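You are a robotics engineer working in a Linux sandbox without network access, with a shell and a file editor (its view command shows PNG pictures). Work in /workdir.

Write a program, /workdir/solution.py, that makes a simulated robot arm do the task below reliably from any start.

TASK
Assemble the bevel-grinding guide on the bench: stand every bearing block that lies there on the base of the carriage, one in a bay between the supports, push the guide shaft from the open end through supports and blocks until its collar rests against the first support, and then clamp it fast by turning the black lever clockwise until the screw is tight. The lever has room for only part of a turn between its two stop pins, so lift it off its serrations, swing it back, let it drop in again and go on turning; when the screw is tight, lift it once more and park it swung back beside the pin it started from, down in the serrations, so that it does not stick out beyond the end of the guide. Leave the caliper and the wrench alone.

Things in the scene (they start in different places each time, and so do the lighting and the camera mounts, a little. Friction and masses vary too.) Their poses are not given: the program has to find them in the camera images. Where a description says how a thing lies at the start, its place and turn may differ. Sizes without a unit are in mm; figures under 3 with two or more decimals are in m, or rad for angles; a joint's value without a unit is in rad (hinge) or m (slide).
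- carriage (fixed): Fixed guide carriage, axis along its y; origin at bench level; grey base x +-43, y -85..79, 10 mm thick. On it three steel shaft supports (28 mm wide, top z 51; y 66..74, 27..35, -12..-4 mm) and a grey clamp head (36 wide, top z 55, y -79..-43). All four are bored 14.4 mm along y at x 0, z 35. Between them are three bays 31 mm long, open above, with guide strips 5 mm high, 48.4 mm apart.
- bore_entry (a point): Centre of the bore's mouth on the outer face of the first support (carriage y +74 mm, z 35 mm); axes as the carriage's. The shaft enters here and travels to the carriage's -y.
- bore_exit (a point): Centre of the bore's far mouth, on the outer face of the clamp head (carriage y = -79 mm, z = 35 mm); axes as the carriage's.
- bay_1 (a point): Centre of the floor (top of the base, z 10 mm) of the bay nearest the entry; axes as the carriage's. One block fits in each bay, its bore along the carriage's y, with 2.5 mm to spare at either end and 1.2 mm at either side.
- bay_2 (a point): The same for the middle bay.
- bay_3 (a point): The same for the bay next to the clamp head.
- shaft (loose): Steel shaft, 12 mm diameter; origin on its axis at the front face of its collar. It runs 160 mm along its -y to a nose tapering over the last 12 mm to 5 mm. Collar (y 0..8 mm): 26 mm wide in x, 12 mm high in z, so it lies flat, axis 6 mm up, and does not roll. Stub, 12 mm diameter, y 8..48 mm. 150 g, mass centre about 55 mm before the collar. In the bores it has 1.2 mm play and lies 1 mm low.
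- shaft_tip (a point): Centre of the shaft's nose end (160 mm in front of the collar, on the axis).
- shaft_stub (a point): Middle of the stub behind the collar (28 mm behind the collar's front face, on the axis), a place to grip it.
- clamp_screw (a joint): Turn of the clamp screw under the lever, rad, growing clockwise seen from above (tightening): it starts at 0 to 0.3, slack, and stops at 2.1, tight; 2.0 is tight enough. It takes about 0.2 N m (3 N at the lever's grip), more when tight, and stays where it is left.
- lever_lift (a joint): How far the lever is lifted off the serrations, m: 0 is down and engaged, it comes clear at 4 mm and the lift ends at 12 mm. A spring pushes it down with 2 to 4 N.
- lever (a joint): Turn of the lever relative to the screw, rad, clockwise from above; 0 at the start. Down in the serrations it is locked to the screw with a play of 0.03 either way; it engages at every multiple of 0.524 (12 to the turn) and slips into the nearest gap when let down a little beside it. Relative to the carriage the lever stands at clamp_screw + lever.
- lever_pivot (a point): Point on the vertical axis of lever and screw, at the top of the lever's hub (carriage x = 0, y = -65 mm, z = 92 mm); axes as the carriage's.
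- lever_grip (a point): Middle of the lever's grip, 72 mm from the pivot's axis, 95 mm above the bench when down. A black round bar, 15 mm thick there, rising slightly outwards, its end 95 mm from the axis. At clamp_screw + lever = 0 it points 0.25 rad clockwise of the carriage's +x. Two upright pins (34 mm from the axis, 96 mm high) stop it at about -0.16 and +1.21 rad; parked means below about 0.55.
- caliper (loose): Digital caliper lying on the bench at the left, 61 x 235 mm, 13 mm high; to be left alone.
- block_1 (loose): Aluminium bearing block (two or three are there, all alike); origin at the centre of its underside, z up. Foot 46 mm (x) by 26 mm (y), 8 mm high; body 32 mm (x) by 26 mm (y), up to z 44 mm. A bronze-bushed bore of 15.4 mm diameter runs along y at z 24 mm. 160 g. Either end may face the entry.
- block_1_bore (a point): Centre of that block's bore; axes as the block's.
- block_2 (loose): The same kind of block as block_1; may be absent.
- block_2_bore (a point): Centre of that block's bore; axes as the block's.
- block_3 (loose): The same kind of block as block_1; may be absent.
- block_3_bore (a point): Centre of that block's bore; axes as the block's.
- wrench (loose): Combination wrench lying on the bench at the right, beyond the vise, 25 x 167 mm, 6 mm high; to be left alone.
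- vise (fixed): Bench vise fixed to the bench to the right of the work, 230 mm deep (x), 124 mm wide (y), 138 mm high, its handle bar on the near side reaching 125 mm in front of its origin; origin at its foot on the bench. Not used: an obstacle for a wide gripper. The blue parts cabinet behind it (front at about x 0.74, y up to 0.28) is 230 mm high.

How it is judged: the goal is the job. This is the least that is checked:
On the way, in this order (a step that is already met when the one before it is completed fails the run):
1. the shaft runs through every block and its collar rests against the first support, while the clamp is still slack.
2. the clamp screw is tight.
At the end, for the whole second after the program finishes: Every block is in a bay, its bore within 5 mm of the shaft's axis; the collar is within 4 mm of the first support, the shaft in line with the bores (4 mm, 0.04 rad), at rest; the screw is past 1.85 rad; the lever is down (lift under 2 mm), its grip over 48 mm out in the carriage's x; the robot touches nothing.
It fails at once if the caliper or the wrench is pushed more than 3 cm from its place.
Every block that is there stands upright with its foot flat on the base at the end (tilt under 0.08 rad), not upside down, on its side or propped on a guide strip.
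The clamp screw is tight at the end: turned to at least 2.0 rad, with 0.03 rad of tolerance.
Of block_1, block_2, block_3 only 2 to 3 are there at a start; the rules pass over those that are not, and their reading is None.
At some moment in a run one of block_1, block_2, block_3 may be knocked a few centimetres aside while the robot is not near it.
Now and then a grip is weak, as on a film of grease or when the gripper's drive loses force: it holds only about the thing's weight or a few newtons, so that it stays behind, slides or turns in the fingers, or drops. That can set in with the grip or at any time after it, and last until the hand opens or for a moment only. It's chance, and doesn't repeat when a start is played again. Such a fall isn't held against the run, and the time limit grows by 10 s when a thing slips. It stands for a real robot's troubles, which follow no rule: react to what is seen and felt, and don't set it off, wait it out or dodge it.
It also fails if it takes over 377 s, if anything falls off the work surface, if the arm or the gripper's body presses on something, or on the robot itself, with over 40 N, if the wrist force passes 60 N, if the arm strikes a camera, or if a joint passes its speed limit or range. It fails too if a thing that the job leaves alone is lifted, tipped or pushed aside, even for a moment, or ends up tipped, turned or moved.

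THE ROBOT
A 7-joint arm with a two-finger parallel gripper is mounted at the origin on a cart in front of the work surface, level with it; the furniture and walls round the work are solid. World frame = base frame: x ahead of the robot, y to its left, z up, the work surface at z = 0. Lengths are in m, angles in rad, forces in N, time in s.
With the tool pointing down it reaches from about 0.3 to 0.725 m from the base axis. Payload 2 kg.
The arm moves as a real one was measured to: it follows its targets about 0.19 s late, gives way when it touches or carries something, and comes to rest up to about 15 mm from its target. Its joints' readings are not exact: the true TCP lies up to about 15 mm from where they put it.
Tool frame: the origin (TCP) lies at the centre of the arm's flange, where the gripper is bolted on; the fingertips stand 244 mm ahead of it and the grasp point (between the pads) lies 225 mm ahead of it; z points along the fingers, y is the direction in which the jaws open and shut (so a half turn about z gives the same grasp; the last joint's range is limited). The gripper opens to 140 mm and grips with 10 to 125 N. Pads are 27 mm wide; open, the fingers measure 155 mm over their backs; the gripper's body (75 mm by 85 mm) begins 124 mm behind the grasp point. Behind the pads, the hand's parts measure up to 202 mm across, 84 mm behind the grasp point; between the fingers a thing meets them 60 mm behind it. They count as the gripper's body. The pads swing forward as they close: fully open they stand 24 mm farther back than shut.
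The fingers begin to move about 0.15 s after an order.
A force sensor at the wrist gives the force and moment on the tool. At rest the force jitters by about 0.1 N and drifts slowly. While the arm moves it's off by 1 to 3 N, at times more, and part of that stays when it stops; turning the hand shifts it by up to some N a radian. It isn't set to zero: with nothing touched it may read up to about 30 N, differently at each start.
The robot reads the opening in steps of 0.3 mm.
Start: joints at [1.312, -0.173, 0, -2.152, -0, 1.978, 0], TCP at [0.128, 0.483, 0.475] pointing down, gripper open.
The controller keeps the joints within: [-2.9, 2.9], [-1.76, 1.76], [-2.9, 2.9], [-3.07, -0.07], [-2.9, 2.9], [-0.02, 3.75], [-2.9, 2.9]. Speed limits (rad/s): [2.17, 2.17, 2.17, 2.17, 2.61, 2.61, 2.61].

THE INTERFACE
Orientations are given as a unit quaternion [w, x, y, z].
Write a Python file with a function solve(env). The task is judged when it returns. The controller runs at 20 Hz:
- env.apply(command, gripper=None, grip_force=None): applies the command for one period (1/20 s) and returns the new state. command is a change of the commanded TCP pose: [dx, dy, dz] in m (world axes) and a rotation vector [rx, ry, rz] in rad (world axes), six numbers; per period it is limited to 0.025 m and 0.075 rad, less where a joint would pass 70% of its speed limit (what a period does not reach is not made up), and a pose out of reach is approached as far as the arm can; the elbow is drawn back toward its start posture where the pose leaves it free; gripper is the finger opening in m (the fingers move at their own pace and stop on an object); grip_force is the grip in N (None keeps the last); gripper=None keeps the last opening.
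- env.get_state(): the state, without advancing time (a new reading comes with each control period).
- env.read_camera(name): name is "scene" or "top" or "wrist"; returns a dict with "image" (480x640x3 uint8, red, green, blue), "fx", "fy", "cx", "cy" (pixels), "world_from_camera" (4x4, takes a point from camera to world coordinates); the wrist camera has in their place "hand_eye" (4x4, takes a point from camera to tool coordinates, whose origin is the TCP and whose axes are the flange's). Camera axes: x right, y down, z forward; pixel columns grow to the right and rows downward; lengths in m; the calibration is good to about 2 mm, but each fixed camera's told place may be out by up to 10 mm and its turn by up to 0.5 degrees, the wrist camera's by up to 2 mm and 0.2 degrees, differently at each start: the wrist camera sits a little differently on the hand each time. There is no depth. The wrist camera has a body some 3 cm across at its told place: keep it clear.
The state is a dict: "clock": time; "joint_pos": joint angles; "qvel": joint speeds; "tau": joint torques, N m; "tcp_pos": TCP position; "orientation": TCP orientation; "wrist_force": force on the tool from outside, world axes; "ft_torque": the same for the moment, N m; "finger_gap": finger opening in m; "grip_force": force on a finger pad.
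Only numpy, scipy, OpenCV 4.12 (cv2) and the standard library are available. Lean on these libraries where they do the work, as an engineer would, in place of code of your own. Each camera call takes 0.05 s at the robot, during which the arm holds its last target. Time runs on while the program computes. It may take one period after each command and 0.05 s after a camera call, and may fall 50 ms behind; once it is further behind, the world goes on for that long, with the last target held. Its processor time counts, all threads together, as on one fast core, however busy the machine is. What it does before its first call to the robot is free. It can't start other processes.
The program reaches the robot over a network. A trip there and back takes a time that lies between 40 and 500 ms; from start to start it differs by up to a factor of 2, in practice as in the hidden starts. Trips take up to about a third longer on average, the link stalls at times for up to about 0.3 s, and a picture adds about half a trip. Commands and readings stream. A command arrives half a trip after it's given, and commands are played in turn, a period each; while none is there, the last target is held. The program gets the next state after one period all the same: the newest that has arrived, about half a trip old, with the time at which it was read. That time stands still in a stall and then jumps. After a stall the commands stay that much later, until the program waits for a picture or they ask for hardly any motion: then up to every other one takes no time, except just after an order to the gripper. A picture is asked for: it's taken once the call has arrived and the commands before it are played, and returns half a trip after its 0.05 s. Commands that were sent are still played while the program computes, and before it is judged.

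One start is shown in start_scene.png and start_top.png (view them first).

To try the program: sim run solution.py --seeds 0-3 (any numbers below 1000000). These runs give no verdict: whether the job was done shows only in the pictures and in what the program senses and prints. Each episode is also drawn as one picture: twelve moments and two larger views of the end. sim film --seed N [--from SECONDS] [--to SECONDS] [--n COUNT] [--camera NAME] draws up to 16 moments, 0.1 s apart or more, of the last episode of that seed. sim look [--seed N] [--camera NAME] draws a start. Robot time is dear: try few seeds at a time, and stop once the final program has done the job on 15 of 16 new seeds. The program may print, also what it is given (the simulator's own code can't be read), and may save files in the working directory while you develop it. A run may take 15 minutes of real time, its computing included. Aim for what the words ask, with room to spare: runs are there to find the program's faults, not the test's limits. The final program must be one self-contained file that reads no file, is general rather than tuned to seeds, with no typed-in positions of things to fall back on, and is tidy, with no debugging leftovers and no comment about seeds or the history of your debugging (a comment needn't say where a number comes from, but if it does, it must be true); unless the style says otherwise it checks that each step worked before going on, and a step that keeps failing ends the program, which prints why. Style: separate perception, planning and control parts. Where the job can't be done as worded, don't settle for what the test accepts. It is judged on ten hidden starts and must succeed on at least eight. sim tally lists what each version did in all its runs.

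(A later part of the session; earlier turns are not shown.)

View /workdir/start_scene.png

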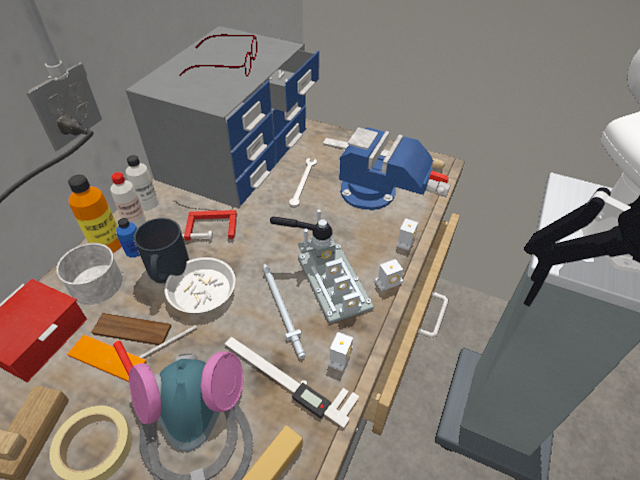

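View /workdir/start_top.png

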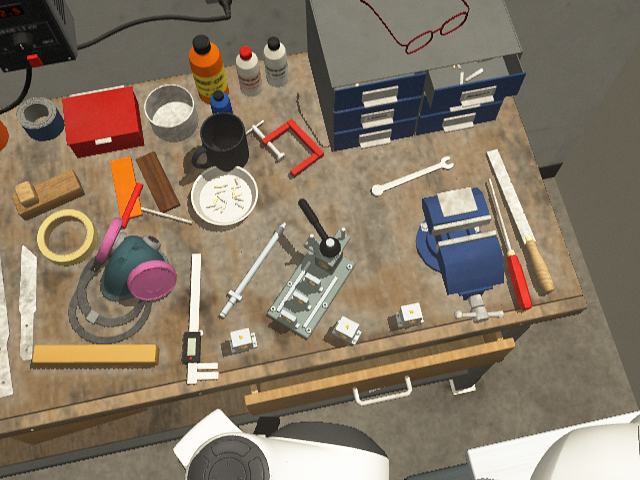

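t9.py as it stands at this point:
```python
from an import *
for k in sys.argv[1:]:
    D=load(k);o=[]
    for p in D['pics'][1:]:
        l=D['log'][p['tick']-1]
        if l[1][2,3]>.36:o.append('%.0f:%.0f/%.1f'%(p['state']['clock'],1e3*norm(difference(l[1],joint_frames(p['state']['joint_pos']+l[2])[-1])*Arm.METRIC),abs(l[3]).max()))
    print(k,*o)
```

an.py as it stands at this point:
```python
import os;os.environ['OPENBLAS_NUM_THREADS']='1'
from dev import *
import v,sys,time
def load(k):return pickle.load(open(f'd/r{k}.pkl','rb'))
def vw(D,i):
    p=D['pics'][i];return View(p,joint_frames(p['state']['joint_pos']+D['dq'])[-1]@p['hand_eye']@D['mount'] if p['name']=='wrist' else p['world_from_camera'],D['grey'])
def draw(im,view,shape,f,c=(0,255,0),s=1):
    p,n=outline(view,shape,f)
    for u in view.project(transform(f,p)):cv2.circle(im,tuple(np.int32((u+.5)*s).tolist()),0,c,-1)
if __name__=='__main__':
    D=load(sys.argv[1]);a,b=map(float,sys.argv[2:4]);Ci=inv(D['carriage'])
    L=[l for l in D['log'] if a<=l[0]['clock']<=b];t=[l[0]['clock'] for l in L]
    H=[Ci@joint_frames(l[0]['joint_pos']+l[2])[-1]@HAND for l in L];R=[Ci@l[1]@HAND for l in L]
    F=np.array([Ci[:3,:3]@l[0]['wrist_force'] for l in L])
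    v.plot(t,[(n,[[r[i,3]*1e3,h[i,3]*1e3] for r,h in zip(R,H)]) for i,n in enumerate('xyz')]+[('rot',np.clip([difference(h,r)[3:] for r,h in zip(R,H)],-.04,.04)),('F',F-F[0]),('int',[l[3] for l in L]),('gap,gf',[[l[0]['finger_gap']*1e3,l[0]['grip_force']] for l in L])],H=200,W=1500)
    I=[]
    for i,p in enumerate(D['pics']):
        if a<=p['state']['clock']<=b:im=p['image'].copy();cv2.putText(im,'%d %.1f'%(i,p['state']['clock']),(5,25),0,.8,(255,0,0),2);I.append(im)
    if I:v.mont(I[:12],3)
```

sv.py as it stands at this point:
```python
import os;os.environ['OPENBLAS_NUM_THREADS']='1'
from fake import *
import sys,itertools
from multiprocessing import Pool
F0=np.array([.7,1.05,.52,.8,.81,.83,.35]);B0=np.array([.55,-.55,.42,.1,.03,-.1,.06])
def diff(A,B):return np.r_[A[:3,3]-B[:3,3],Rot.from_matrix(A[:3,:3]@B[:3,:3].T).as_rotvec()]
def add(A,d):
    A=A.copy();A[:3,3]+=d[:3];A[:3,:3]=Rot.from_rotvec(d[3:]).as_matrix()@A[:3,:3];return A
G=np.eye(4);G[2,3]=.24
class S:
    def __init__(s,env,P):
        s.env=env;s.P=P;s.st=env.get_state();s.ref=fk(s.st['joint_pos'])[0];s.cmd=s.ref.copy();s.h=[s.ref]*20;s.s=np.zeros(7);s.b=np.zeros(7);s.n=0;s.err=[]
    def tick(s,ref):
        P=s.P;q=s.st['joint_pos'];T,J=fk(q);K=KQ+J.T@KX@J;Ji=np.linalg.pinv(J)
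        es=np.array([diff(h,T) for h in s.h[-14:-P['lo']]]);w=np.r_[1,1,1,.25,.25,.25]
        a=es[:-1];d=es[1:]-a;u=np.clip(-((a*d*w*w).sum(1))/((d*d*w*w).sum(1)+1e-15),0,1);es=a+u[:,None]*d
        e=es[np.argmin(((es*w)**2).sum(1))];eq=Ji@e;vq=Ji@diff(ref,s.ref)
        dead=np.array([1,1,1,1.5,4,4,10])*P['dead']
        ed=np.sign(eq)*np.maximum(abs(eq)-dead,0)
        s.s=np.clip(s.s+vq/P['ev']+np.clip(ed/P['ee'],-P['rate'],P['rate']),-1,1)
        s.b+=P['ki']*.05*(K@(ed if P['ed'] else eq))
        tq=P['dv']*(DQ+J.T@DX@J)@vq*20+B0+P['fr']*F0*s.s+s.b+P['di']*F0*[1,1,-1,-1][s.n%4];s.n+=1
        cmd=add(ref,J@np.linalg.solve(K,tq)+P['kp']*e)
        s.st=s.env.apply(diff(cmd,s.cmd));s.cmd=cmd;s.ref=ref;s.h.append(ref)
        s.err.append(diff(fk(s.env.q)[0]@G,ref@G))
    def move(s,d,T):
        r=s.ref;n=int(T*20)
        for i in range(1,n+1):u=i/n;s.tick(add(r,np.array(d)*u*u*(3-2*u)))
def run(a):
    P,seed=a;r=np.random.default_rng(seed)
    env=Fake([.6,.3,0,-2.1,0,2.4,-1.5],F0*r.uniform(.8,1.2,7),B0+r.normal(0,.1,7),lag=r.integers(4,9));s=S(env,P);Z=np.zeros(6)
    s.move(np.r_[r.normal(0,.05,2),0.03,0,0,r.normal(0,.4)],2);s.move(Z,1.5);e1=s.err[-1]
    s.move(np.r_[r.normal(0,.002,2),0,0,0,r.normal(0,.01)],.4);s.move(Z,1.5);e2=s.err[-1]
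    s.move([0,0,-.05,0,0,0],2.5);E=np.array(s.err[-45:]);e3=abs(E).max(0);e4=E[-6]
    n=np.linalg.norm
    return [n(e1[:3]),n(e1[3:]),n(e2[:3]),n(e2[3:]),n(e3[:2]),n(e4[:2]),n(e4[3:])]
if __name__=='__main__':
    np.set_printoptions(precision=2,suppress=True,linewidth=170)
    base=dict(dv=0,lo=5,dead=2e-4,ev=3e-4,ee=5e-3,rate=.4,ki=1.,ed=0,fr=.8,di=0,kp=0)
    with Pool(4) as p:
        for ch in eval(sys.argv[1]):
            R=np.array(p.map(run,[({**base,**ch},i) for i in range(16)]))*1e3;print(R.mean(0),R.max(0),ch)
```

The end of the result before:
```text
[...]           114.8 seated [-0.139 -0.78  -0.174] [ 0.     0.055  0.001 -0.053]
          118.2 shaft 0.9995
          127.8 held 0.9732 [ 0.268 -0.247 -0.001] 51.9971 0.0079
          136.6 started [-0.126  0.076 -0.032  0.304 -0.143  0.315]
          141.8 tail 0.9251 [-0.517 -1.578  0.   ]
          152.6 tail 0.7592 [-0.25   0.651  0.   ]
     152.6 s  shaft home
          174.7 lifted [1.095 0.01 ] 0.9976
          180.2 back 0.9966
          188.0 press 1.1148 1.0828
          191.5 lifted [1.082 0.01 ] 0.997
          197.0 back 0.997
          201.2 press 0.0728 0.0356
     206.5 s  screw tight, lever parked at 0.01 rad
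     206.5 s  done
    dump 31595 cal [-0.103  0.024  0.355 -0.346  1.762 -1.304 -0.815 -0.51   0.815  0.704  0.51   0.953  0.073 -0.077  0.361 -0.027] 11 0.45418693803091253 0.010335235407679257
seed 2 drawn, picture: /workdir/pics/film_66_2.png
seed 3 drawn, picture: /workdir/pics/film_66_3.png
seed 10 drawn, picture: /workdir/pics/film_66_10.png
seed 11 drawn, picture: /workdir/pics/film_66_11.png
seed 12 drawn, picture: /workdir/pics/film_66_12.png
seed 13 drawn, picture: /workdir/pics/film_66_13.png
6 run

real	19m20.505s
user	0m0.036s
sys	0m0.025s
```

```bash
cd /workdir; python3 t9.py 44414 21059 57755 26631 33827 31595; python3 - <<'E'
from an import *
D=load(26631)
for i,p in enumerate(D['pics']):
    if 98<p['state']['clock']<103:
        k=p['tick'];h=lambda s:(round(s['clock'],2),joint_frames(s['joint_pos'])[-1][:3,3])
        print([h(D['log'][j][0]) for j in(k-6,k-3,k-1)],h(p['state']),[h(D['log'][j][0]) for j in(k,k+2)])
E
python3 an.py 26631 86 93; cp p.png p2.png; python3 an.py 44414 53 86; python3 -c "
import cv2,numpy as np;m=cv2.imread('m.png');cv2.imwrite('p.png',np.vstack([cv2.imread('p.png')[:1000],cv2.imread('p2.png')[400:600],cv2.imread('p2.png')[1200:],cv2.resize(m,(1500,m.shape[0]*1500//1920))]))"
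```

View /workdir/p.png

```text
44414 5:7/0.1 12:3/0.1 17:3/0.1 20:5/0.1 26:1/0.0 54:2/0.4 88:1/0.4 123:2/0.3 152:5/1.2 156:4/1.2 159:7/1.2 200:2/0.5 247:5/0.5
21059 5:6/0.1 11:3/0.0 16:3/0.1 19:5/0.0 25:2/0.1 56:1/0.1 83:4/0.3 112:1/0.2 115:3/0.2 118:3/0.2 156:2/0.6 204:5/0.5
57755 4:4/0.0 10:3/0.0 13:3/0.0 15:4/0.0 19:2/0.0 46:1/0.2 72:4/0.5 74:2/0.5 77:2/0.5 112:2/0.4 156:5/0.3
26631 5:3/0.1 10:3/0.1 14:3/0.1 17:5/0.1 21:2/0.0 46:6/0.2 76:3/0.3 79:1/0.3 82:3/0.3 96:3/0.7 99:4/0.7 102:41/0.7 145:36/7.0 202:6/7.6
33827 4:3/0.1 10:3/0.0 13:4/0.1 16:5/0.1 22:1/0.1 48:2/0.4 77:2/0.3 103:3/0.1 106:3/0.2 108:2/0.1 144:2/0.4 186:5/0.5
31595 5:7/0.1 11:3/0.0 15:3/0.0 19:5/0.1 21:4/0.1 25:6/0.0 53:1/0.1 79:3/0.1 111:1/0.2 115:4/0.2 118:4/0.2 158:2/0.5 206:7/0.7
[(97.14, array([0.551, 0.403, 0.396])), (97.3, array([0.534, 0.392, 0.393])), (97.38, array([0.52 , 0.383, 0.392]))] (98.73, array([0.468, 0.348, 0.392])) [(98.88, array([0.468, 0.348, 0.392])), (98.96, array([0.468, 0.348, 0.392]))]
[(99.84, array([0.511, 0.376, 0.406])), (100.0, array([0.538, 0.395, 0.408])), (100.11, array([0.556, 0.406, 0.407]))] (102.13, array([0.619, 0.447, 0.396])) [(103.92, array([0.619, 0.447, 0.396])), (104.05, array([0.619, 0.447, 0.396]))]
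```

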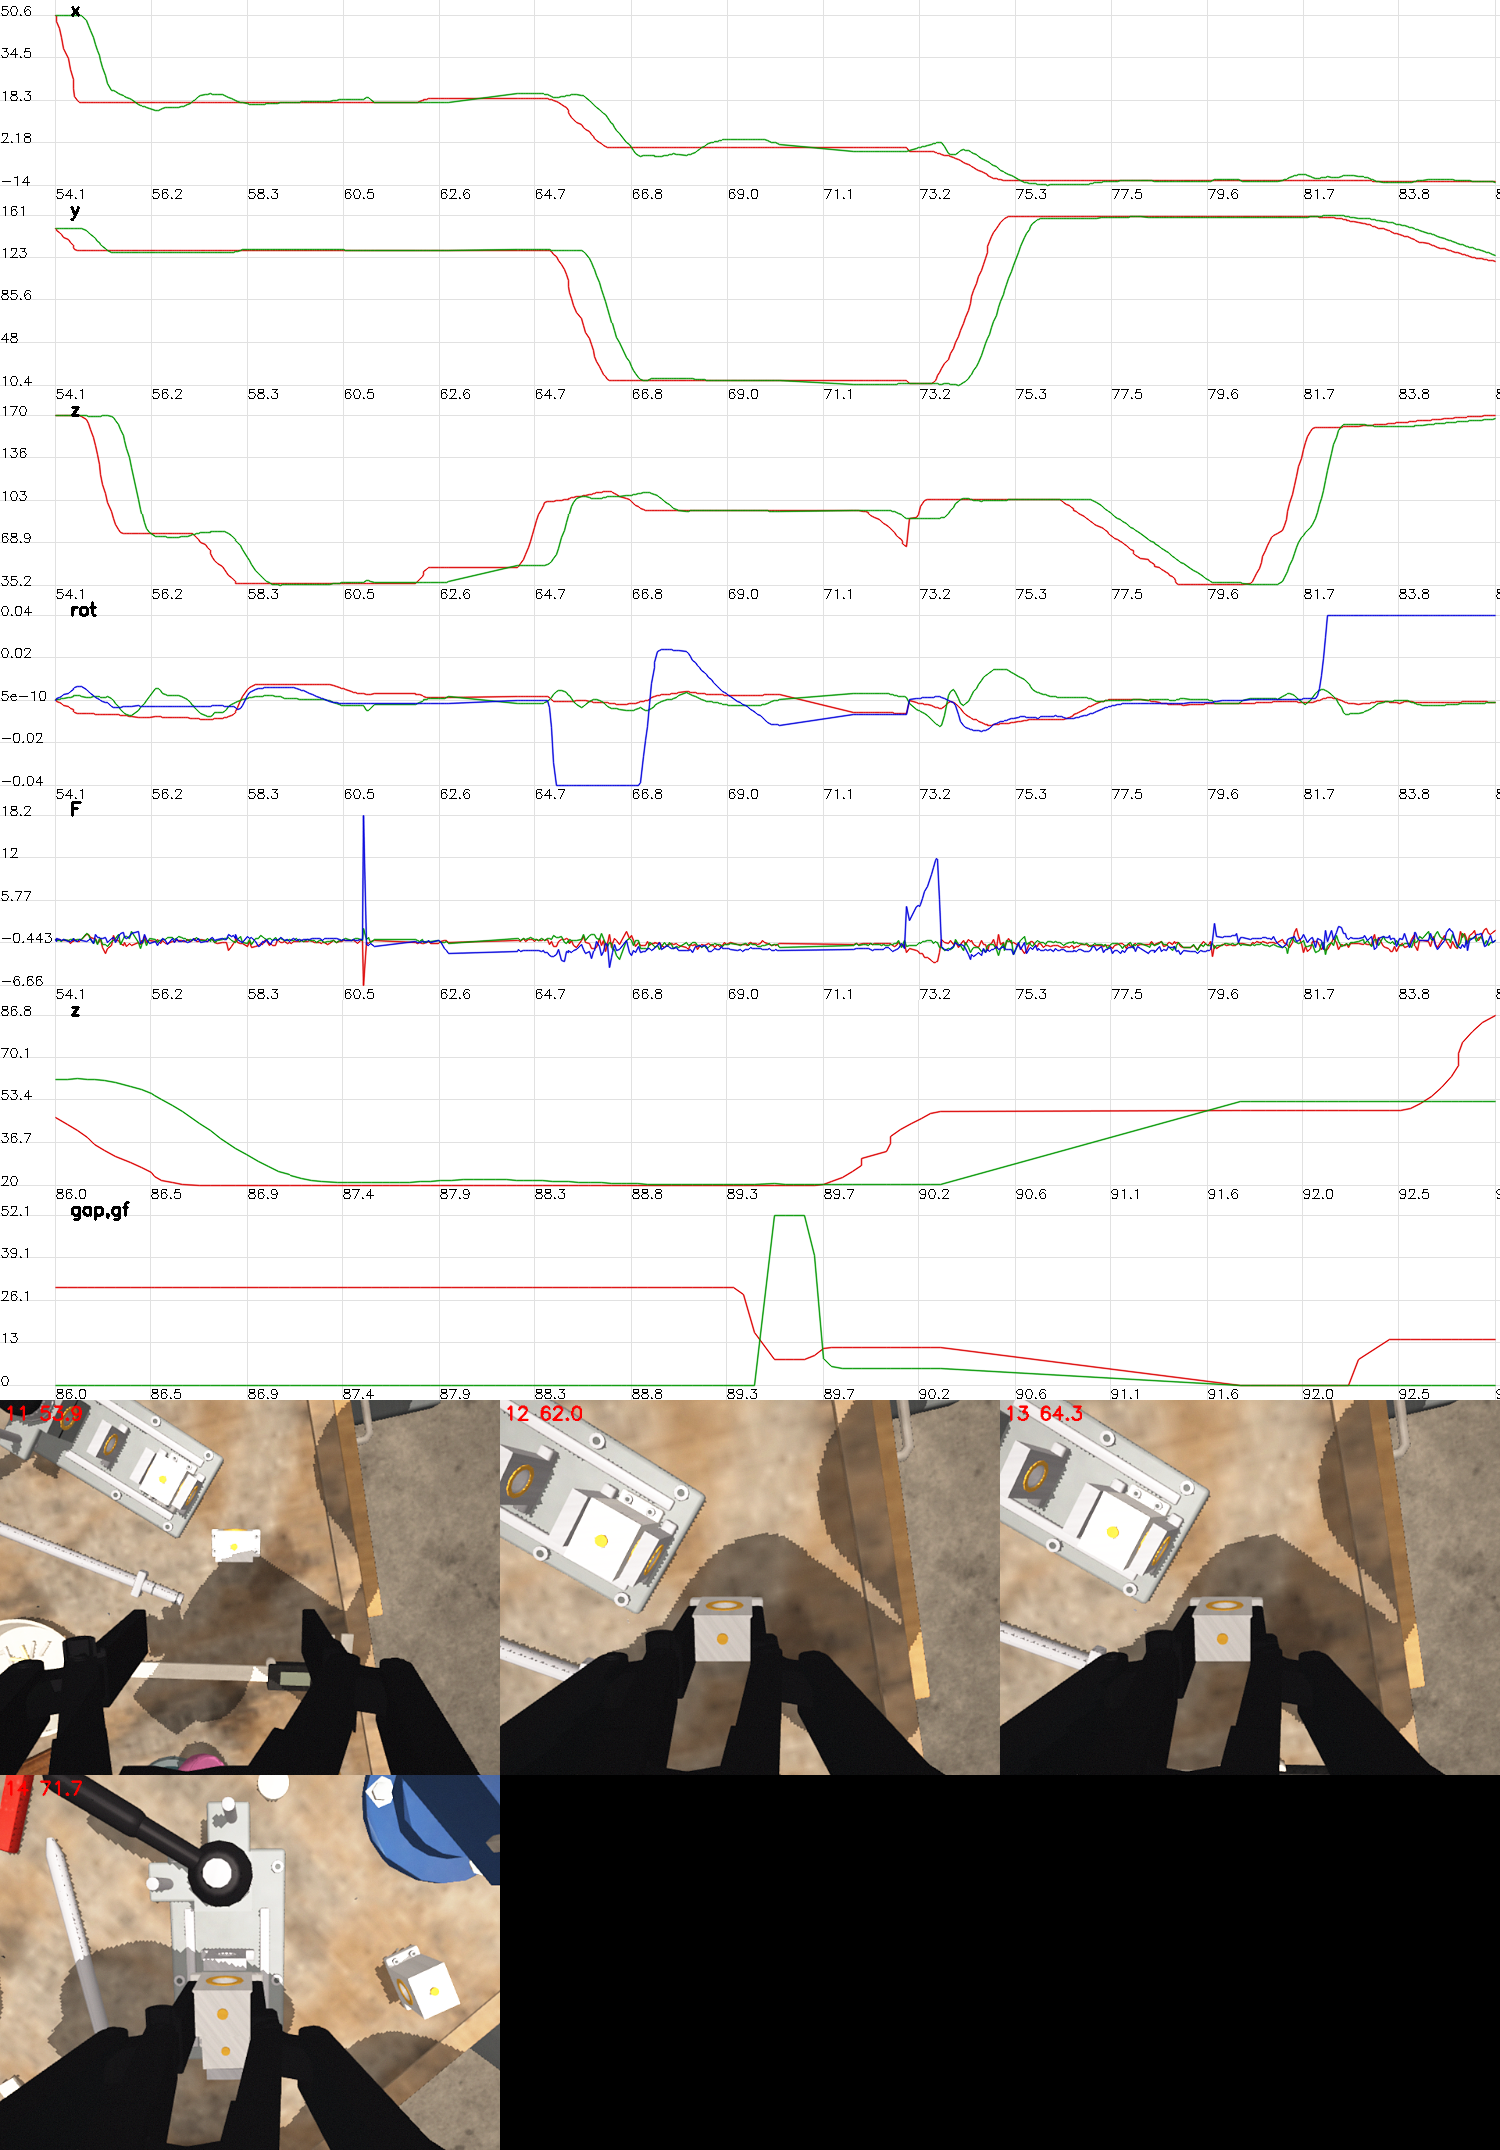

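```bash
cd /workdir; python3 - <<'E'
from an import *
for k in (99591,44414,21059,57755,26631,33827,31595,51200,22779):
    D=load(k);R=np.array([l[1][:3,3] for l in D['log']]);H=np.array([l[0]['tcp_pos'] for l in D['log']]);o=[]
    for i in range(30,len(R)-30,3):
        if norm(R[i+1]-R[i])>.003 and not any(-3<p['tick']-i<25 for p in D['pics']):
            h=np.array([joint_frames(l[0]['joint_pos']+l[2])[-1][:3,3] for l in D['log'][i:i+28]]);o.append(norm(h-R[i],axis=1).argmin())
    print(k,D['pics'][0]['state']['clock'],np.percentile(o,[5,50,95]),np.sort([p['state']['clock']-D['log'][p['tick']-1][0]['clock'] for p in D['pics'][1:]])[:5])
E
python3 - <<'E'
s=open('sv.py').read()
s=s.replace("lag=r.integers(4,9)","lag=P['lag']+r.integers(-2,3)").replace("s.h[-14:-P['lo']]","s.h[-P['lag']-9:-5]").replace("[s.ref]*20","[s.ref]*30").replace("r.uniform(.8,1.2,7)","r.uniform(.85,1.15,7)")
s=s.replace("s.move(Z,1.5);e1=s.err[-1]","s.move(Z,3);e1=abs(np.array(s.err[-20:])).max(0)").replace("s.move(Z,1.5);e2=s.err[-1]","s.move(Z,3);e2=abs(np.array(s.err[-20:])).max(0)")
s=s.replace("dead=2e-4,ev=3e-4,ee=5e-3,rate=.4,ki=1.,ed=0,fr=.8,di=0,kp=0","dead=1e-4,ev=3e-4,ee=2e-3,rate=.15,ki=1.,ed=0,fr=.88,di=0,kp=.3")
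open('sv.py','w').write(s)
E
python3 sv.py "[dict(c,lag=l) for l in (6,12) for c in ({},dict(ki=.6),dict(ki=.6,ee=5e-3),dict(ki=.6,ee=1e-2),dict(ki=.45,ee=5e-3),dict(ki=.6,ee=5e-3,fr=.8),dict(ki=.6,ee=5e-3,kp=.15),dict(ki=.8,ee=1e-2,fr=.8))]"
```

```text
99591 0.2917 [ 8.   9.  12.9] [0.383 0.475 0.475 0.475 0.492]
44414 0.4667 [12. 14. 16.] [0.767 0.783 0.792 0.833 0.883]
21059 0.5083 [11. 13. 15.] [0.55  0.725 0.733 0.742 0.758]
57755 0.2833 [ 8.  9. 13.] [0.433 0.45  0.458 0.483 0.533]
26631 0.4833 [11.   13.   15.25] [0.567 0.7   0.717 0.725 0.775]
33827 0.275 [ 8.  9. 12.] [0.4   0.425 0.45  0.458 0.458]
31595 0.4917 [12. 13. 16.] [0.725 0.742 0.75  0.767 0.8  ]
51200 0.4083 [11. 12. 15.] [0.608 0.625 0.642 0.65  0.65 ]
22779 0.3833 [ 8.  9. 11.] [0.342 0.475 0.483 0.508 0.517]
[0.82 2.26 1.04 2.75 1.79 0.77 1.65] [2.19 7.14 2.67 7.63 2.81 2.75 3.62] {'lag': 6}
[0.74 2.41 0.82 2.32 1.57 0.77 1.8 ] [2.1  6.37 2.52 8.61 2.96 1.6  3.05] {'ki': 0.6, 'lag': 6}
[0.6  2.08 0.85 1.84 1.74 0.73 2.19] [1.38 5.29 2.28 6.54 3.3  1.61 3.8 ] {'ki': 0.6, 'ee': 0.005, 'lag': 6}
[0.58 2.02 0.59 1.76 1.32 0.48 1.82] [1.29 5.1  1.95 7.37 2.52 0.93 3.37] {'ki': 0.6, 'ee': 0.01, 'lag': 6}
[0.62 2.25 0.7  1.88 1.7  0.72 2.15] [1.27 6.33 1.94 4.7  3.12 1.54 4.17] {'ki': 0.45, 'ee': 0.005, 'lag': 6}
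[0.65 1.97 0.84 2.05 2.12 0.72 2.4 ] [1.42 4.3  2.03 4.18 3.31 1.49 4.03] {'ki': 0.6, 'ee': 0.005, 'fr': 0.8, 'lag': 6}
[0.65 2.16 0.83 1.8  1.76 0.61 2.13] [1.29 5.87 2.33 6.7  3.29 1.55 4.72] {'ki': 0.6, 'ee': 0.005, 'kp': 0.15, 'lag': 6}
[0.67 1.62 0.64 1.79 1.77 0.51 1.85] [1.32 3.91 1.59 4.53 2.88 1.44 3.05] {'ki': 0.8, 'ee': 0.01, 'fr': 0.8, 'lag': 6}
[1.4  3.01 1.72 4.15 2.22 1.21 3.09] [3.89 7.42 3.36 9.86 4.04 2.51 8.4 ] {'lag': 12}
[0.88 2.96 1.23 2.89 1.91 0.76 2.29] [ 2.56  6.2   3.44 10.13  3.59  1.85  4.32] {'ki': 0.6, 'lag': 12}
[0.82 2.72 1.05 3.02 2.07 0.71 2.33] [2.23 5.79 2.28 9.81 3.5  1.59 5.49] {'ki': 0.6, 'ee': 0.005, 'lag': 12}
[0.81 2.59 0.91 2.57 1.78 0.65 2.48] [1.71 6.26 2.16 8.07 3.47 1.72 5.57] {'ki': 0.6, 'ee': 0.01, 'lag': 12}
[0.88 3.14 1.11 2.63 1.96 0.85 2.56] [1.71 7.11 2.45 7.56 3.61 2.4  5.  ] {'ki': 0.45, 'ee': 0.005, 'lag': 12}
[0.85 2.41 1.11 2.84 2.4  0.91 2.88] [1.57 5.54 2.4  7.15 4.   2.53 6.55] {'ki': 0.6, 'ee': 0.005, 'fr': 0.8, 'lag': 12}
[0.92 2.87 1.05 2.47 2.01 0.8  2.53] [2.01 6.26 2.41 9.56 3.52 1.79 6.07] {'ki': 0.6, 'ee': 0.005, 'kp': 0.15, 'lag': 12}
[0.93 2.34 1.02 2.75 2.35 0.61 2.03] [1.46 5.3  2.58 9.04 3.94 1.66 3.69] {'ki': 0.8, 'ee': 0.01, 'fr': 0.8, 'lag': 12}
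```

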